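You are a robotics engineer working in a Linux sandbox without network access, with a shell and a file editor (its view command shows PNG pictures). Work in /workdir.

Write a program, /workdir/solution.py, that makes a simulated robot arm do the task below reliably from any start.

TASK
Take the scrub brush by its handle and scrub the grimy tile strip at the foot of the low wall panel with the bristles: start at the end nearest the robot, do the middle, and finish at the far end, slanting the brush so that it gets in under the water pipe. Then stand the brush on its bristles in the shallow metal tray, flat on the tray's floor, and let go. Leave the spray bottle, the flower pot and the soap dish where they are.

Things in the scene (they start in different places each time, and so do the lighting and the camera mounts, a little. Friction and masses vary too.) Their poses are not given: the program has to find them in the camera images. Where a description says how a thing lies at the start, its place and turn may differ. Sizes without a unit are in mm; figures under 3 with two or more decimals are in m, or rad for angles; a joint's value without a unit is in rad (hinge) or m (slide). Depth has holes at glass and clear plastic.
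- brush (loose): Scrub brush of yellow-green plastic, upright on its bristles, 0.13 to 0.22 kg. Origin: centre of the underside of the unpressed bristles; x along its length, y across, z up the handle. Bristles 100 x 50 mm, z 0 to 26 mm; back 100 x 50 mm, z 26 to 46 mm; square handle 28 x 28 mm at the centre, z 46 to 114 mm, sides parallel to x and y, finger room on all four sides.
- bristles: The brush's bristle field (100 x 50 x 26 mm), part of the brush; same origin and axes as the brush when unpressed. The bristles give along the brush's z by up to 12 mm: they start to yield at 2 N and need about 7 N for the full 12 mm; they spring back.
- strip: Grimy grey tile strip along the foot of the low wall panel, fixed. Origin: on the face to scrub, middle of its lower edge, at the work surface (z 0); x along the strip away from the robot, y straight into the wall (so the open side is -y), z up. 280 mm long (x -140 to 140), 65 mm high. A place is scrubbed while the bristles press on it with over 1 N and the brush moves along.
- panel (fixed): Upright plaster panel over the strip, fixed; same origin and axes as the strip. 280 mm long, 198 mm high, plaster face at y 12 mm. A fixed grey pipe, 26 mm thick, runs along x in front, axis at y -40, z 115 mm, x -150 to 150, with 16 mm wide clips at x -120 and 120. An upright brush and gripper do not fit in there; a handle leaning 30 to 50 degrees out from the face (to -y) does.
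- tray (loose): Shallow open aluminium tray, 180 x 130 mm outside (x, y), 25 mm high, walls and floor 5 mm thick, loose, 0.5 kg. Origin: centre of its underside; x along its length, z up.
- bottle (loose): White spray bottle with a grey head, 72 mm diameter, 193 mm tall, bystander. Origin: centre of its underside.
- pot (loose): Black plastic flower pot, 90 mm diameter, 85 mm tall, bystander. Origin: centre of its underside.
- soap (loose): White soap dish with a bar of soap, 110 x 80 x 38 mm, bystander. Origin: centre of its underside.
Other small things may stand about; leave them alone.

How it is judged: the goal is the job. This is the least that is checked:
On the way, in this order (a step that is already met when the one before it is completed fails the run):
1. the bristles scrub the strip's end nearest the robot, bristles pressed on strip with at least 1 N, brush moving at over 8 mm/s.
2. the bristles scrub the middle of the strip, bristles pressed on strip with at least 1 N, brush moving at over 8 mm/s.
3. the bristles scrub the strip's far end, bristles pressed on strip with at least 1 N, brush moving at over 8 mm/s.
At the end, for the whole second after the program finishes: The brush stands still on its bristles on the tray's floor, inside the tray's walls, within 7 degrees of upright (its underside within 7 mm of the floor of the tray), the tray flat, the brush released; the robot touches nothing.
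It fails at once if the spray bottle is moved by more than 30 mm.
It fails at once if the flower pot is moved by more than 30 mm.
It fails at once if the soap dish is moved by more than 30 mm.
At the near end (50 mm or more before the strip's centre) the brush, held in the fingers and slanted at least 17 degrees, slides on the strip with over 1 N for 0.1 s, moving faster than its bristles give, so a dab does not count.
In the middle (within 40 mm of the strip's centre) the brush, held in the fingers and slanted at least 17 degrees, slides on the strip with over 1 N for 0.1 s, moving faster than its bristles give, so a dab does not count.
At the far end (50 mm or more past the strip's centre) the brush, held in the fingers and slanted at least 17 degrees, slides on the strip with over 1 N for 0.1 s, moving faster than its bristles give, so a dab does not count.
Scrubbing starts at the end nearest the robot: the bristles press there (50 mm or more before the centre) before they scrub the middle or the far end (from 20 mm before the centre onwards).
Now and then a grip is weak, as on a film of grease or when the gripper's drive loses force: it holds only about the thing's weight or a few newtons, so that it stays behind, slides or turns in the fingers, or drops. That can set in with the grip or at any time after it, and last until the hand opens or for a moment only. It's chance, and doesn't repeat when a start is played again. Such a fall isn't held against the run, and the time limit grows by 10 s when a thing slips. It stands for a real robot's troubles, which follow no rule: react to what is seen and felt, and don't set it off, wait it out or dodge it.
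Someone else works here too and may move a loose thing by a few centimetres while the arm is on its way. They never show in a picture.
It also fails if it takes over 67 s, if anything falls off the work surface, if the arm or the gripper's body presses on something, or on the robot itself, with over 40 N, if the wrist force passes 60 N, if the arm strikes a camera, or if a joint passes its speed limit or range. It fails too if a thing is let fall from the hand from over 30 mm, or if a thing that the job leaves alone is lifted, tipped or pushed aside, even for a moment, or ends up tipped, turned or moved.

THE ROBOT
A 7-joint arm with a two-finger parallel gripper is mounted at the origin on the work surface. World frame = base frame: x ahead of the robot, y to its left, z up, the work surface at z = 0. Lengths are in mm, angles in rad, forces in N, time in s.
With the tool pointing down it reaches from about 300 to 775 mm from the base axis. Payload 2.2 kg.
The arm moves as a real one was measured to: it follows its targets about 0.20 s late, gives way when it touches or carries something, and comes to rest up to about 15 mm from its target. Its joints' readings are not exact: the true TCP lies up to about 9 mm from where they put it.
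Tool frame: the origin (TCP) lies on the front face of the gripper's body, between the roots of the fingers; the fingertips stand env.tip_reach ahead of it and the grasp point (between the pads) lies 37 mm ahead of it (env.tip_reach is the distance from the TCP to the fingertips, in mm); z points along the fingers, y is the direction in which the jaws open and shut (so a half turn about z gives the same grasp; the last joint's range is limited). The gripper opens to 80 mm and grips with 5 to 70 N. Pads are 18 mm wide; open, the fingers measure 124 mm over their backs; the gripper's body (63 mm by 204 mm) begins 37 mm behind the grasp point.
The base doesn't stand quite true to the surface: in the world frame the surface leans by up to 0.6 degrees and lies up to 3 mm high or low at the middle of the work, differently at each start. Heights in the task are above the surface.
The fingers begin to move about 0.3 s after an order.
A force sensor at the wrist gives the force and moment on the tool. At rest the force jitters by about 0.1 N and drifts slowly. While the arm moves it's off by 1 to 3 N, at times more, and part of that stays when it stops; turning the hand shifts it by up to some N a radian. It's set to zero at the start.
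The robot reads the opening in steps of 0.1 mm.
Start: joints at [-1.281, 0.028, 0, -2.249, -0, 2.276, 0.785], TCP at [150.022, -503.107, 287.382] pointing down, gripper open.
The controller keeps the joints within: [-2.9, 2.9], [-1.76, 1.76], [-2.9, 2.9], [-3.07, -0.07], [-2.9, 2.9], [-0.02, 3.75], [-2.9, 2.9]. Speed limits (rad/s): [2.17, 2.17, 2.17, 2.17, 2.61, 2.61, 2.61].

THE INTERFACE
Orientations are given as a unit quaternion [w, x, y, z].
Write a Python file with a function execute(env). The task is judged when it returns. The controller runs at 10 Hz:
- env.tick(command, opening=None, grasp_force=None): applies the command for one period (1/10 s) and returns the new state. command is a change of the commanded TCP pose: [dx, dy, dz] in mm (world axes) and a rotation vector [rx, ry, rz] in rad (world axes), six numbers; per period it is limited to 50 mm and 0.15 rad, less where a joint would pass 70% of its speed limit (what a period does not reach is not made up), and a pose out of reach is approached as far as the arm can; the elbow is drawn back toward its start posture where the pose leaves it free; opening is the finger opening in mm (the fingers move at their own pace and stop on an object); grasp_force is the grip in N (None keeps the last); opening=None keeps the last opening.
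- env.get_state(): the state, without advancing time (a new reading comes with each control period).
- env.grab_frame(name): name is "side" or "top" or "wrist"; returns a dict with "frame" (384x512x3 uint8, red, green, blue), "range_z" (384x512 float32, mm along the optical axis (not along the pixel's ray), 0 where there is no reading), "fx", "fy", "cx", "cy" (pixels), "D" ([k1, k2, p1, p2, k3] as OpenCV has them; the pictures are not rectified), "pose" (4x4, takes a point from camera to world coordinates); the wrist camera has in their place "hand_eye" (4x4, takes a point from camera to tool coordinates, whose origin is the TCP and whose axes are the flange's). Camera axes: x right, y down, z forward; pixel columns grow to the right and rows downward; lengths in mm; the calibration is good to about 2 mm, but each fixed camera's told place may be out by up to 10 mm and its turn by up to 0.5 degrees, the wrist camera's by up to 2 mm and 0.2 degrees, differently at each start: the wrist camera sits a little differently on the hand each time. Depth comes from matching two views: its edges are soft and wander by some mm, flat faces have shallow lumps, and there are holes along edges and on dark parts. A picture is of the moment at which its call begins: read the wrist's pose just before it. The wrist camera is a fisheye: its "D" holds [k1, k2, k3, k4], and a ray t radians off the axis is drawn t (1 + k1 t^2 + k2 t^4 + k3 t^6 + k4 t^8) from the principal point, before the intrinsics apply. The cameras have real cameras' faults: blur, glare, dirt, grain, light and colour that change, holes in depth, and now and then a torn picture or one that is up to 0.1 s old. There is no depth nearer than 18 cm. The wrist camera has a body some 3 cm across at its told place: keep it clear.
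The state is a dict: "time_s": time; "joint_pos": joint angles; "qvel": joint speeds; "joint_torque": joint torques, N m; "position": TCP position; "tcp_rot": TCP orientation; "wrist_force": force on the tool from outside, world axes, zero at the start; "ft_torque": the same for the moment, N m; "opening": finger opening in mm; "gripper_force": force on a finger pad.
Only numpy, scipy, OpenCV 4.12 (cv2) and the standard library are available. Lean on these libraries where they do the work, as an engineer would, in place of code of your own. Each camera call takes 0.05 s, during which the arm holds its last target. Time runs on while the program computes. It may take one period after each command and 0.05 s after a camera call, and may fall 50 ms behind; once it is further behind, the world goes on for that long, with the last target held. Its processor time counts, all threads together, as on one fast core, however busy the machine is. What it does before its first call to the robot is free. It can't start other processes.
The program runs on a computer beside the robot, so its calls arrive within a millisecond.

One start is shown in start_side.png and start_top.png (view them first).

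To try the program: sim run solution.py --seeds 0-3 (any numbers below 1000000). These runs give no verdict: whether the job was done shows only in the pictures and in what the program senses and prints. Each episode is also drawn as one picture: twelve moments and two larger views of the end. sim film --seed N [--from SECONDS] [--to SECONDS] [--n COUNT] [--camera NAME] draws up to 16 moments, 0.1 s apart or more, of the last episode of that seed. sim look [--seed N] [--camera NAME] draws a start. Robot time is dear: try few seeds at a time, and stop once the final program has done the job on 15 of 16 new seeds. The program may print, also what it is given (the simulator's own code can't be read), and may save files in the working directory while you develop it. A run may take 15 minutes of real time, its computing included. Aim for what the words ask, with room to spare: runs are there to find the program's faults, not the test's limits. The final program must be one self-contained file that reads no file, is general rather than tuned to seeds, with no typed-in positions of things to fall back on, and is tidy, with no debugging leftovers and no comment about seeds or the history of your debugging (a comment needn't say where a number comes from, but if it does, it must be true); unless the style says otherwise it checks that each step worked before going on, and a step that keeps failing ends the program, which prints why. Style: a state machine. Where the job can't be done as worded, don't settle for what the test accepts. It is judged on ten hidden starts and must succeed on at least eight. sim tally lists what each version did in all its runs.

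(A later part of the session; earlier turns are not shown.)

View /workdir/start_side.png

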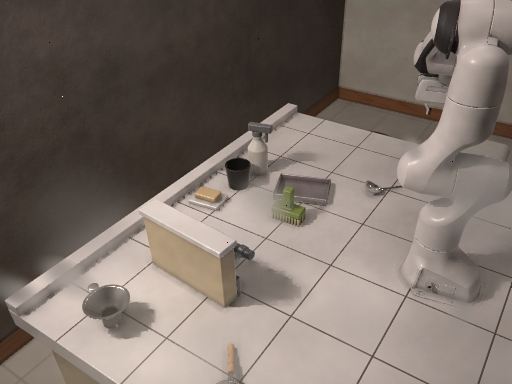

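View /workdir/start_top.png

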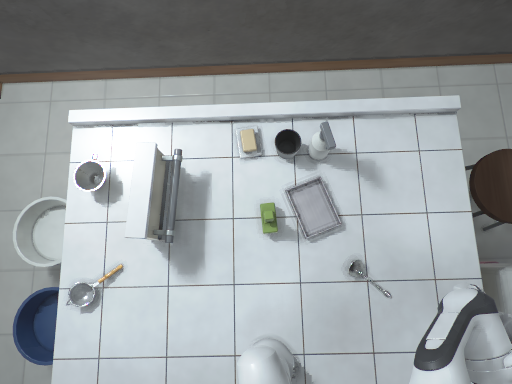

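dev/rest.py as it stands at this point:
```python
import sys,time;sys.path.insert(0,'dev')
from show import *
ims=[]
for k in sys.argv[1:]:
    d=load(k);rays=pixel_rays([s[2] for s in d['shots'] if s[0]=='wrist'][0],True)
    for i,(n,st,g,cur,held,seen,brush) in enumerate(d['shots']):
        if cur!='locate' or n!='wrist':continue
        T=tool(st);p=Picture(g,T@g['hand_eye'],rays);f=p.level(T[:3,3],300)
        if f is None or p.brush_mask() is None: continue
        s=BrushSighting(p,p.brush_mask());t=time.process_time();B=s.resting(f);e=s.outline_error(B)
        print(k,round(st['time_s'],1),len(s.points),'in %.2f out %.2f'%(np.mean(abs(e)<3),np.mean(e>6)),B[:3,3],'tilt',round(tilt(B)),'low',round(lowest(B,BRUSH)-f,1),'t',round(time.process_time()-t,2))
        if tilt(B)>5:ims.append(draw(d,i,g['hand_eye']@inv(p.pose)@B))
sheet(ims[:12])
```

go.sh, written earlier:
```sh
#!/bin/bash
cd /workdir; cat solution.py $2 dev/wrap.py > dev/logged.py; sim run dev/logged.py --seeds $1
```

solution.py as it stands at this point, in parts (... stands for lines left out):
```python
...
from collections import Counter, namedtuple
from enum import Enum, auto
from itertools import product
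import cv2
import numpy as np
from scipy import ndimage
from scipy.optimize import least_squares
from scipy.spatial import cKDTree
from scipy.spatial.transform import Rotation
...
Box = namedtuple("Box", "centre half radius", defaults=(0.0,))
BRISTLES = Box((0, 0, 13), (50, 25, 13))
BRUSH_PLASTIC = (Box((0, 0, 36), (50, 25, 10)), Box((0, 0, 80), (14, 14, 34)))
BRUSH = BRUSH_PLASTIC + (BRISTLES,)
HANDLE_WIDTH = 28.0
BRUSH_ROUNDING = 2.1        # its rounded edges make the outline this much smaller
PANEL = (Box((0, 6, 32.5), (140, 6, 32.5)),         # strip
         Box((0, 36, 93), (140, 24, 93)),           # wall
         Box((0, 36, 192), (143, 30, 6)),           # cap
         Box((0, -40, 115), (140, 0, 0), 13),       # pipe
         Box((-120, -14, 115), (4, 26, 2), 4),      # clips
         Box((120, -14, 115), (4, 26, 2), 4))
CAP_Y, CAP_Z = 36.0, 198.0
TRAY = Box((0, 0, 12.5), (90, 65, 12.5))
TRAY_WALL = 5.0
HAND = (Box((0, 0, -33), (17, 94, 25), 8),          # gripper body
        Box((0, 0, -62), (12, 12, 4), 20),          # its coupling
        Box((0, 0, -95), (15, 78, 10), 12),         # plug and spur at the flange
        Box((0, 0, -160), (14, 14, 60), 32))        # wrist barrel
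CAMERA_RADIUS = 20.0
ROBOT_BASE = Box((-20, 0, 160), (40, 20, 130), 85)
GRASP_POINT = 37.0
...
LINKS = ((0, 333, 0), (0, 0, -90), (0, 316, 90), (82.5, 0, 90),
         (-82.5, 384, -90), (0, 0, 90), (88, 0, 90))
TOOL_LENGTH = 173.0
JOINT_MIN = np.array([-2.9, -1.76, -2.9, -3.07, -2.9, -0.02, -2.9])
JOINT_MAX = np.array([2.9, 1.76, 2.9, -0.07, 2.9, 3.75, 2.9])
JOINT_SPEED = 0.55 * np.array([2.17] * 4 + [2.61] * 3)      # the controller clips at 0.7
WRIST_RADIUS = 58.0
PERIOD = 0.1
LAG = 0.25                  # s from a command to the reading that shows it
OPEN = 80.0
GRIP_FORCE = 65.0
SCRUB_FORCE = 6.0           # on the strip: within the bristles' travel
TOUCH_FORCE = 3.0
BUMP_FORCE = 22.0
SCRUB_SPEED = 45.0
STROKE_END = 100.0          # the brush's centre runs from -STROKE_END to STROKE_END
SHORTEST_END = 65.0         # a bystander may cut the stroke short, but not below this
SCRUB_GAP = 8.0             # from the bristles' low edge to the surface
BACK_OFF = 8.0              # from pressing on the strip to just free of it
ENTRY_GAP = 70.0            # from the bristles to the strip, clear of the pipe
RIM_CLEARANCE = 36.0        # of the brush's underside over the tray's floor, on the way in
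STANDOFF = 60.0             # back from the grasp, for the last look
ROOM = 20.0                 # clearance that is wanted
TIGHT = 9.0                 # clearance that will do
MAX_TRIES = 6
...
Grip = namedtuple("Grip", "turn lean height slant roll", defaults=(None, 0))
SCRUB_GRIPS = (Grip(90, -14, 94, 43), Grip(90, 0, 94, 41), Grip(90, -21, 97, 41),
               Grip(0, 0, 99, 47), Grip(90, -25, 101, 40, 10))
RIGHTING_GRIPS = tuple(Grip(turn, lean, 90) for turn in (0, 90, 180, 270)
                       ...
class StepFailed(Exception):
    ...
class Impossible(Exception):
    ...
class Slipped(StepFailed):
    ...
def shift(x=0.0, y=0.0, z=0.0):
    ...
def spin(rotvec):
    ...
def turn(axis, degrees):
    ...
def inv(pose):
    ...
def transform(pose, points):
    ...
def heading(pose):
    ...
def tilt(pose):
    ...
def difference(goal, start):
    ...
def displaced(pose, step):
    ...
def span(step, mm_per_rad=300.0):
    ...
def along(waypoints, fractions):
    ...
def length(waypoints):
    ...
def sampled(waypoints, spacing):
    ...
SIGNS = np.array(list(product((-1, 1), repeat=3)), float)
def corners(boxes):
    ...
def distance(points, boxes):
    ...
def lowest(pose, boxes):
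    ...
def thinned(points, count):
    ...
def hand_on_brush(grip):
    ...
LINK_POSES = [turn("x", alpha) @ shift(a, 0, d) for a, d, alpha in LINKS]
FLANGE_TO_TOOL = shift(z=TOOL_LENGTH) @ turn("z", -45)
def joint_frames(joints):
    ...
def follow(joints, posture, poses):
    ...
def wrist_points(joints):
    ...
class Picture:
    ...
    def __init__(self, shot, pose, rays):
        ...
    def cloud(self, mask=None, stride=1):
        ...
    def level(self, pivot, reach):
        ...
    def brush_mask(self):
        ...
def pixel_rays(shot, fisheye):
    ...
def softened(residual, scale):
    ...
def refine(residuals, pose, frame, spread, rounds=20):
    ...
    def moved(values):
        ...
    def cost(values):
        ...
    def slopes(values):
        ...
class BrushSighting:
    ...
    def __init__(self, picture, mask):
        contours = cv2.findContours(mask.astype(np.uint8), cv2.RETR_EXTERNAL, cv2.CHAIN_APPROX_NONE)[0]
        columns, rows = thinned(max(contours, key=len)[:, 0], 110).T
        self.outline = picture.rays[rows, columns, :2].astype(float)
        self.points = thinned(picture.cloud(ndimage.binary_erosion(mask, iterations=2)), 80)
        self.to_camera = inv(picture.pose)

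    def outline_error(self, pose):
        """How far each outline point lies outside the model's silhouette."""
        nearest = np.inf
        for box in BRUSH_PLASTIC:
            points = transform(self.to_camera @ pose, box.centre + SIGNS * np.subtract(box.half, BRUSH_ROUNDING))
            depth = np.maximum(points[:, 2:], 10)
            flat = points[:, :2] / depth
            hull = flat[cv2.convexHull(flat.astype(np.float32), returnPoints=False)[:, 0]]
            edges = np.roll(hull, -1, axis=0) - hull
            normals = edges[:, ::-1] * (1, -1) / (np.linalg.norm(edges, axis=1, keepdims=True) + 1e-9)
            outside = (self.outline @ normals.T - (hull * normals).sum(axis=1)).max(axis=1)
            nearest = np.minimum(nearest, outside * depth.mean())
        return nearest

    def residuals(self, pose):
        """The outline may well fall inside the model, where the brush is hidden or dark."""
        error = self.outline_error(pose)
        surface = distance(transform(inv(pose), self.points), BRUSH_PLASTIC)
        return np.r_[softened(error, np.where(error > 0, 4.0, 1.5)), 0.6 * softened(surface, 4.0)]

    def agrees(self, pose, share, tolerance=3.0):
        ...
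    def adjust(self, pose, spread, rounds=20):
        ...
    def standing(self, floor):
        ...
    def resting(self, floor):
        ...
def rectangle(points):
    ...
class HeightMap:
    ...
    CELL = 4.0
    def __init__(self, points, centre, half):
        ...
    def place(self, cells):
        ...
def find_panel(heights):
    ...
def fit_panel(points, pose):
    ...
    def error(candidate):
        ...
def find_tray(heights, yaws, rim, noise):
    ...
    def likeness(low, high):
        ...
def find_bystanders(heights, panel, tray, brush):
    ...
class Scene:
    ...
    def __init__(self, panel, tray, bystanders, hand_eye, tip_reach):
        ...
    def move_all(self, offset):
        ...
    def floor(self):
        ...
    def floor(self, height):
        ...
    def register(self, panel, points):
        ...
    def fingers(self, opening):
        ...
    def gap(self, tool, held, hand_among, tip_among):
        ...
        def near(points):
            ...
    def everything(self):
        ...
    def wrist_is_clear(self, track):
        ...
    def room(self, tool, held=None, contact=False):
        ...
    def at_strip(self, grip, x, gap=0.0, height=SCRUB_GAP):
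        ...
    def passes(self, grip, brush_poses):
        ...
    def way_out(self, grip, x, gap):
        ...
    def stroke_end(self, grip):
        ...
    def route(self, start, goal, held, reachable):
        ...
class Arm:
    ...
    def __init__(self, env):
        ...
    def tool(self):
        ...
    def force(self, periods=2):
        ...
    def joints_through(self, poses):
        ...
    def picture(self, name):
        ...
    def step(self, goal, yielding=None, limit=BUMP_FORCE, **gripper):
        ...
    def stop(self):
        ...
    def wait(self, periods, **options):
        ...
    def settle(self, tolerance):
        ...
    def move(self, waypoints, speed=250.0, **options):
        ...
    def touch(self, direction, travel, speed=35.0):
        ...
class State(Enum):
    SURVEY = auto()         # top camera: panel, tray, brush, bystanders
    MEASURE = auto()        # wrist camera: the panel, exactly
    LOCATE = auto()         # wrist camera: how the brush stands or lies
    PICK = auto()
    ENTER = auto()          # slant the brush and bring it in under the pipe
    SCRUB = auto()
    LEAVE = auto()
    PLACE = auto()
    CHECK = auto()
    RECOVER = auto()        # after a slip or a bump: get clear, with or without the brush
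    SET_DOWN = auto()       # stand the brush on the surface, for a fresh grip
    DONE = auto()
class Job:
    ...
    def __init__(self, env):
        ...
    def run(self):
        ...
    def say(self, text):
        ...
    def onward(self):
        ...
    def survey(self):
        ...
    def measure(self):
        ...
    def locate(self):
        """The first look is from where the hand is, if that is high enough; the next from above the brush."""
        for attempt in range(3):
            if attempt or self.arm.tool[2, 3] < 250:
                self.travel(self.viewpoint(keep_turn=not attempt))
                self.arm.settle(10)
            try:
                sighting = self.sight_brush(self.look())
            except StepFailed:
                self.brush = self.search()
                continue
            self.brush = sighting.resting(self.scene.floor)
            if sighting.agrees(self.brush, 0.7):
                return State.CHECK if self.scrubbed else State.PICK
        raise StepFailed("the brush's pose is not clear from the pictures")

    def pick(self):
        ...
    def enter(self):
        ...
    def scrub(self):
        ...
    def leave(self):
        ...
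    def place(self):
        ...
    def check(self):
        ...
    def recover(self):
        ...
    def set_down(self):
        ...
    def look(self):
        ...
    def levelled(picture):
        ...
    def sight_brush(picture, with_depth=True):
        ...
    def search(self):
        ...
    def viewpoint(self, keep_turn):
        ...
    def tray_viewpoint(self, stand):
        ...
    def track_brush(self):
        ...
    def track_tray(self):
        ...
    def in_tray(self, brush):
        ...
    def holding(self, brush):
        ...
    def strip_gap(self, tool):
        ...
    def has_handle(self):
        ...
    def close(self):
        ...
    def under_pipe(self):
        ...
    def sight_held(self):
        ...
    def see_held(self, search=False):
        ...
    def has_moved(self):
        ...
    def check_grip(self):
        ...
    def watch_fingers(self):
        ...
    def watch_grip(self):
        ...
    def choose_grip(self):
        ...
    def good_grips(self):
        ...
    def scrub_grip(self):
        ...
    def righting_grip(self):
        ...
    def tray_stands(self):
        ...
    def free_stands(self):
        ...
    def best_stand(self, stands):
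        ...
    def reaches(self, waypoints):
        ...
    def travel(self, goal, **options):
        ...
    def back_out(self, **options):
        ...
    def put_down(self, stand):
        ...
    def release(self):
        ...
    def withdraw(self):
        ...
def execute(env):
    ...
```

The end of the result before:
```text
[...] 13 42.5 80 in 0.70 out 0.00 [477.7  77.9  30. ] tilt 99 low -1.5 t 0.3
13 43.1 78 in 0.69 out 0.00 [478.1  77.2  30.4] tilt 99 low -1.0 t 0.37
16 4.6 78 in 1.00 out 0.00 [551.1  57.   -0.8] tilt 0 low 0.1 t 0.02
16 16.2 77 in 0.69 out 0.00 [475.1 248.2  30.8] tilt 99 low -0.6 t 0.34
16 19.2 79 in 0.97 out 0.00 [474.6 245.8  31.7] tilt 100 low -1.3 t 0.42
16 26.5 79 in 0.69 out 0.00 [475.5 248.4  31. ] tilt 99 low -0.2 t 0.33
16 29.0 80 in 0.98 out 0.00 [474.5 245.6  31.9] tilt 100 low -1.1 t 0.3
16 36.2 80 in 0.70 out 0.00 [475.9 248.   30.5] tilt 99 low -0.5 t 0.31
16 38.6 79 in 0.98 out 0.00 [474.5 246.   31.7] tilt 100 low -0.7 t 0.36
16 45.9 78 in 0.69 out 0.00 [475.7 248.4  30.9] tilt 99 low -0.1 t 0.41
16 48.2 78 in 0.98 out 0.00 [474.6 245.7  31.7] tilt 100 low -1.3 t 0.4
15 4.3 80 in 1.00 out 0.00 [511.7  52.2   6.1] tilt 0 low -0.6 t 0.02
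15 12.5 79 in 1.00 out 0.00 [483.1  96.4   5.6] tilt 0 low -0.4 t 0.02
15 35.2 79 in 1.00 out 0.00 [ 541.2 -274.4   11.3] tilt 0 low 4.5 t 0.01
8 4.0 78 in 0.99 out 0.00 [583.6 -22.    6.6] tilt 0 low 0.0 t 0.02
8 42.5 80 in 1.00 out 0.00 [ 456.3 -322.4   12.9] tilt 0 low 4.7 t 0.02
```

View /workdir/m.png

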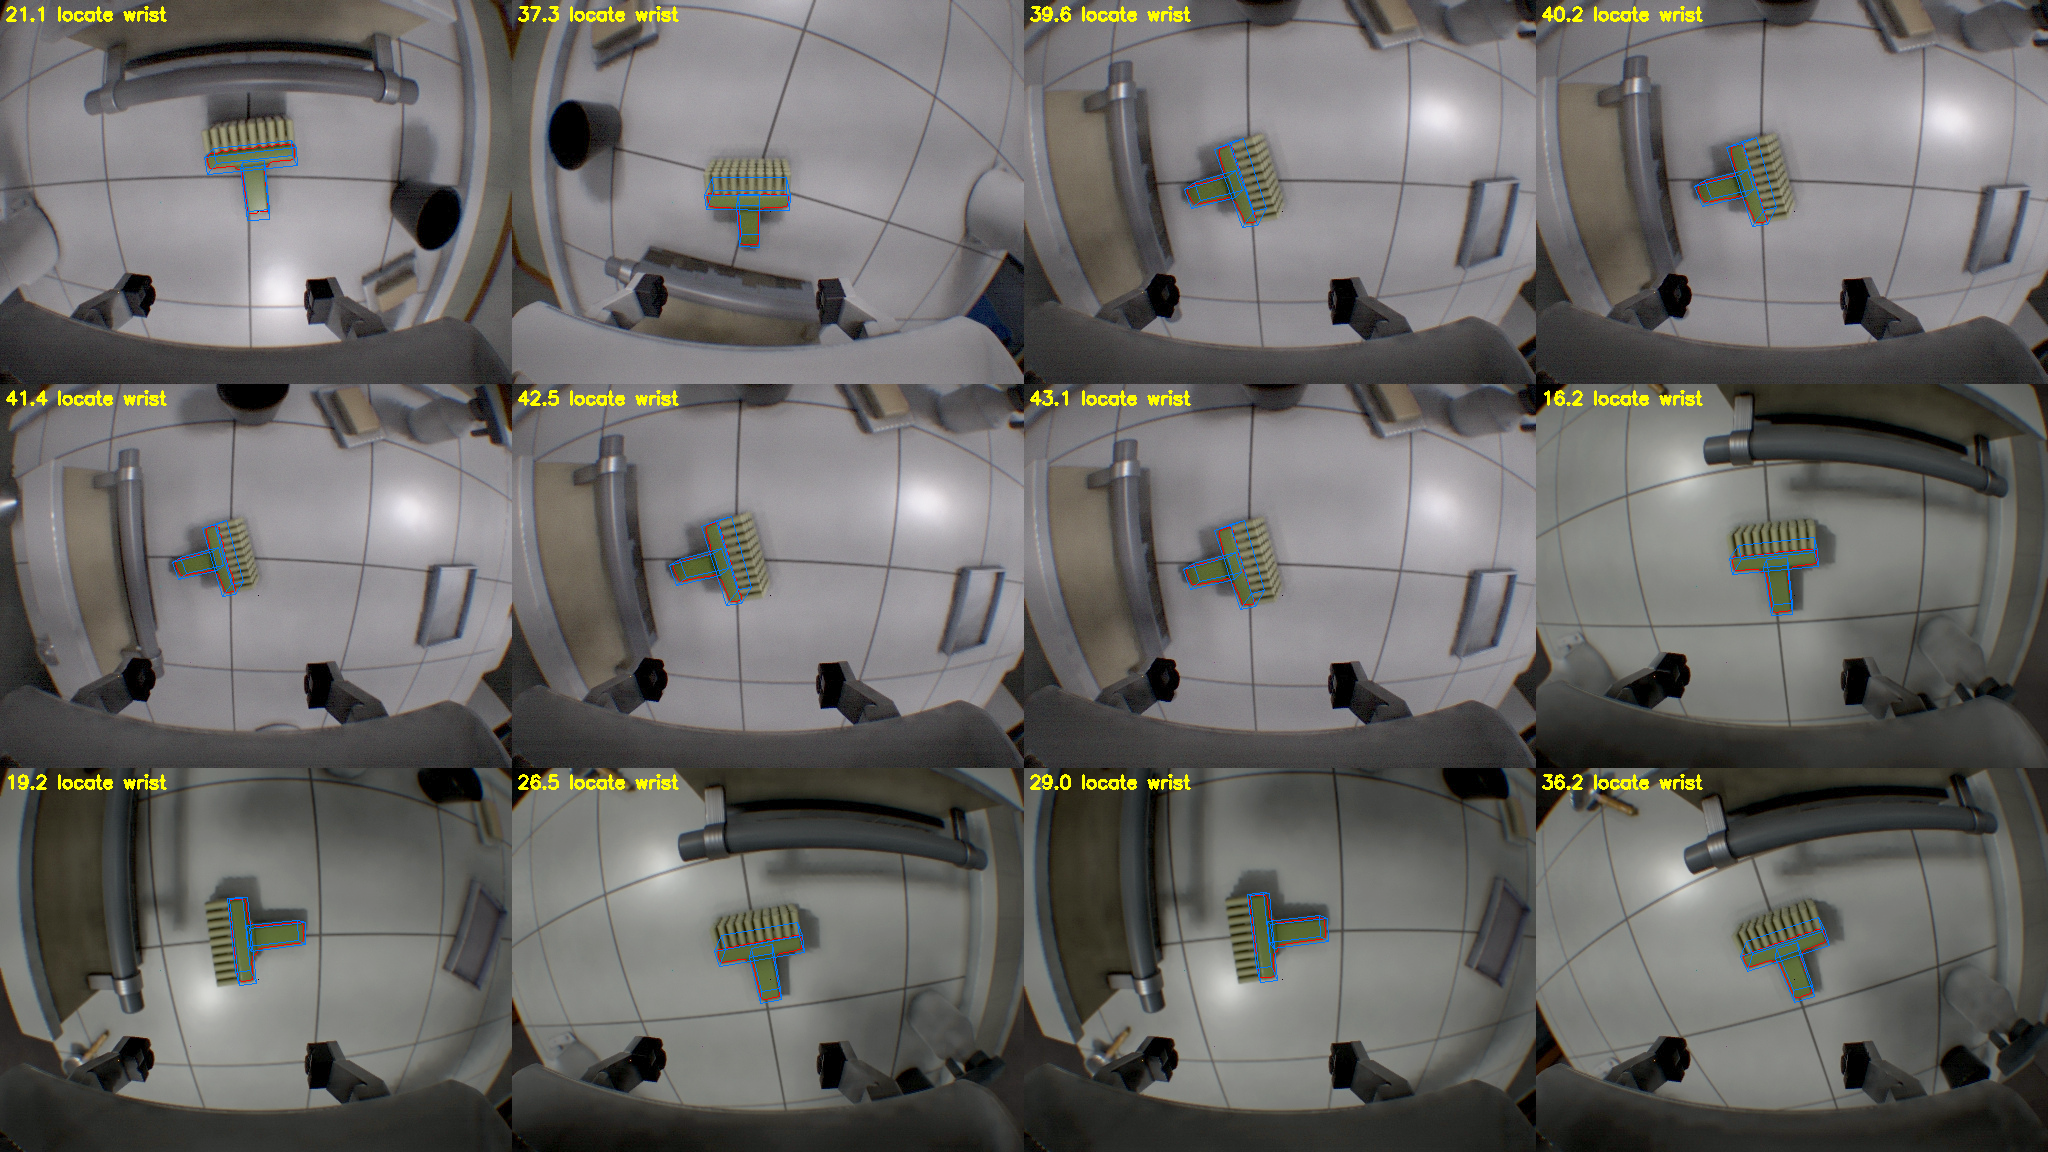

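```bash
cd /workdir; python3 - <<'E'
exec(open('dev/ed.py').read())
between('    def outline_error(self','    def residuals(self','''    def outside(self, pose, box, shrink):
        """How far each outline point lies outside the silhouette of a box on the brush."""
        points = transform(self.to_camera @ pose, box.centre + SIGNS * np.subtract(box.half, shrink))
        depth = np.maximum(points[:, 2:], 10)
        flat = points[:, :2] / depth
        hull = flat[cv2.convexHull(flat.astype(np.float32), returnPoints=False)[:, 0]]
        edges = np.roll(hull, -1, axis=0) - hull
        normals = edges[:, ::-1] * (1, -1) / (np.linalg.norm(edges, axis=1, keepdims=True) + 1e-9)
        return (self.outline @ normals.T - (hull * normals).sum(axis=1)).max(axis=1) * depth.mean()

    def outline_error(self, pose):
        """How far each outline point lies outside the plastic that the bristles leave in view."""
        error = np.minimum(*(self.outside(pose, box, BRUSH_ROUNDING) for box in BRUSH_PLASTIC))
        if inv(self.to_camera @ pose)[2, 3] < 2 * BRISTLES.half[2]:
            error = np.maximum(error, -self.outside(pose, BRISTLES, 0))
        return error

''')
rep("if sighting.agrees(self.brush, 0.7):","if sighting.agrees(self.brush, 0.6):")
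save()
E
export OMP_NUM_THREADS=1 OPENBLAS_NUM_THREADS=1; python3 dev/rest.py 13 16 | head -12
cat > dev/ft.sh <<'E'
#!/bin/bash
cd /workdir; (cat dev/fault.py; echo "FAULT=make_fault('$2',$3,'$4')") > dev/f.py; dev/go.sh $1 dev/f.py
E
chmod +x dev/ft.sh; dev/ft.sh 30 scrub 20 drop; dev/ft.sh 33 enter 12 drop; dev/ft.sh 34 place 9 drop
```

```text
13 3.9 79 in 1.00 out 0.00 [442.4  13.9  -0.8] tilt 0 low 0.2 t 0.01
13 21.1 79 in 0.97 out 0.00 [463.9 176.3  30.6] tilt 99 low -1.1 t 0.41
13 37.3 77 in 1.00 out 0.00 [477.6  79.   30.2] tilt 99 low -0.4 t 0.35
13 39.6 78 in 1.00 out 0.00 [478.   76.3  30.8] tilt 99 low -0.4 t 0.41
13 40.2 80 in 1.00 out 0.00 [478.2  76.7  30.2] tilt 99 low -0.5 t 0.34
13 41.4 78 in 0.98 out 0.00 [477.4  76.   30.1] tilt 99 low -0.3 t 0.38
13 42.5 80 in 0.99 out 0.00 [478.4  76.7  30.1] tilt 99 low -0.8 t 0.4
13 43.1 78 in 0.99 out 0.00 [478.5  76.5  30.6] tilt 99 low -0.8 t 0.38
16 4.6 78 in 1.00 out 0.00 [551.1  57.   -0.8] tilt 0 low 0.1 t 0.02
16 16.2 77 in 0.98 out 0.00 [475.  249.2  31.1] tilt 99 low -0.4 t 0.4
16 19.2 79 in 0.97 out 0.00 [474.6 245.9  31.4] tilt 100 low -1.2 t 0.4
16 26.5 79 in 0.99 out 0.00 [475.2 249.4  31.3] tilt 99 low -0.1 t 0.46
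seed 30: stopped at 77.00 s: out of time (77.0 s, 1.07 s of it while the program computed)
  peaks (forces smoothed over 0.04 s; joint_speed as a share of its limit): {'wrist_N': 7.43, 'joint_speed': 0.48}
  printed:
      0.0 s  SURVEY
      0.6 s  MEASURE
      3.8 s  LOCATE
      3.9 s  PICK
      8.8 s  ENTER
     15.5 s  SCRUB
       FAULT drop 17.7
     18.2 s  SCRUB failed: the brush has lost the strip
     18.2 s  RECOVER
     19.0 s  RECOVER failed: the brush has left the fingers
     19.0 s  RECOVER
     20.1 s  LOCATE
     21.7 s  PICK
     27.3 s  SET_DOWN
     36.5 s  PICK
     38.3 s  PICK failed: the brush is not where it was
     38.3 s  RECOVER
     39.4 s  LOCATE
     40.4 s  PICK
     44.7 s  ENTER
     48.7 s  ENTER failed: the brush has slid or turned in the fingers
     48.7 s  RECOVER
     49.0 s  SET_DOWN
     53.3 s  PICK
     57.4 s  ENTER
     64.0 s  SCRUB
     69.5 s  the brush's centre went from -101 to 97 mm, pressing with 6.1 N
     69.5 s  LEAVE
     71.3 s  PLACE
    saved 17 Grip(turn=90, lean=-14, height=94, slant=43, roll=0) [(0, 100), (1, 100), (2, 100), (3, 100), (4, 100)]
    brush in tray [ 55.6 453.7  -3.2] -5 0.3
seed 30 drawn, picture: /workdir/pics/film_42_30.png
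1 run
seed 33: ran (30.58 s, 2.68 s of it while the program computed)
  peaks (forces smoothed over 0.04 s; joint_speed as a share of its limit): {'wrist_N': 2.53, 'joint_speed': 0.5}; upsets: ['brush was moved 18 mm at 5.9 s']
  printed:
      0.0 s  SURVEY
      0.6 s  MEASURE
      4.3 s  LOCATE
      4.4 s  PICK
     10.8 s  ENTER
       FAULT drop 12.1
     12.8 s  ENTER failed: the brush has slid or turned in the fingers
     12.8 s  RECOVER
     13.1 s  SET_DOWN
     13.9 s  SET_DOWN failed: the brush has left the fingers
     13.9 s  RECOVER
     15.0 s  LOCATE
     16.7 s  PICK
     22.6 s  SET_DOWN
     23.3 s  SET_DOWN failed: the brush has slid or turned in the fingers
     23.3 s  RECOVER
     23.5 s  SET_DOWN
     27.2 s  SET_DOWN failed: the brush has slid or turned in the fingers
     27.2 s  RECOVER
     27.5 s  SET_DOWN
     27.5 s  SET_DOWN failed: there is no room to stand the brush
     27.5 s  RECOVER
     28.1 s  SET_DOWN
     28.1 s  SET_DOWN failed: there is no room to stand the brush
     28.1 s  RECOVER
     28.7 s  SET_DOWN
     28.7 s  SET_DOWN failed: there is no room to stand the brush
     28.7 s  Giving up: SET_DOWN has failed 6 times.
    saved 18 Grip(turn=90, lean=-50, height=90, slant=None, roll=0) [(0, 100), (1, 100), (2, 100), (3, 80), (4, 100)]
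    brush in tray [-167.2  436.5  120.3] -6 72.8
seed 33 drawn, picture: /workdir/pics/film_43_33.png
1 run
seed 34: ran (39.17 s, 1.82 s of it while the program computed)
  peaks (forces smoothed over 0.04 s; joint_speed as a share of its limit): {'wrist_N': 6.51, 'joint_speed': 0.43}
  printed:
      0.0 s  SURVEY
      0.7 s  MEASURE
      4.3 s  LOCATE
      4.4 s  PICK
     10.7 s  ENTER
     17.1 s  SCRUB
     22.6 s  the brush's centre went from -100 to 98 mm, pressing with 6.0 N
     22.6 s  LEAVE
     24.3 s  PLACE
       FAULT drop 25.3
     26.0 s  PLACE failed: the brush has slid or turned in the fingers
     26.0 s  RECOVER
     26.2 s  SET_DOWN
     26.9 s  SET_DOWN failed: the brush has left the fingers
     26.9 s  RECOVER
     28.0 s  LOCATE
     29.8 s  CHECK
     30.1 s  CHECK failed: the tray is not where it was
     30.1 s  RECOVER
     31.2 s  LOCATE
     31.2 s  CHECK
     31.4 s  PICK
     31.4 s  PICK failed: the handle is out of the hand's reach
     31.4 s  RECOVER
     32.5 s  LOCATE
     32.5 s  CHECK
     32.7 s  PICK
     32.7 s  PICK failed: the handle is out of the hand's reach
     32.7 s  RECOVER
     33.7 s  LOCATE
     33.7 s  CHECK
     33.9 s  PICK
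     33.9 s  PICK failed: the handle is out of the hand's reach
     33.9 s  RECOVER
     34.9 s  LOCATE
     34.9 s  CHECK
     35.1 s  PICK
     35.1 s  PICK failed: the handle is out of the hand's reach
     35.1 s  RECOVER
     36.2 s  LOCATE
     36.2 s  CHECK
     36.4 s  PICK
     36.4 s  PICK failed: the handle is out of the hand's reach
     36.4 s  RECOVER
     37.4 s  LOCATE
     37.4 s  CHECK
     37.6 s  PICK
     37.6 s  PICK failed: the handle is out of the hand's reach
     37.6 s  Giving up: PICK has failed 6 times.
    saved 19 Grip(turn=90, lean=-14, height=94, slant=43, roll=0) [(0, 100), (1, 100), (2, 100), (3, 100), (4, 100)]
    brush in tray [ 93.3 353.3  31.3] -3 98.5
seed 34 drawn, picture: /workdir/pics/film_44_34.png
1 run
```

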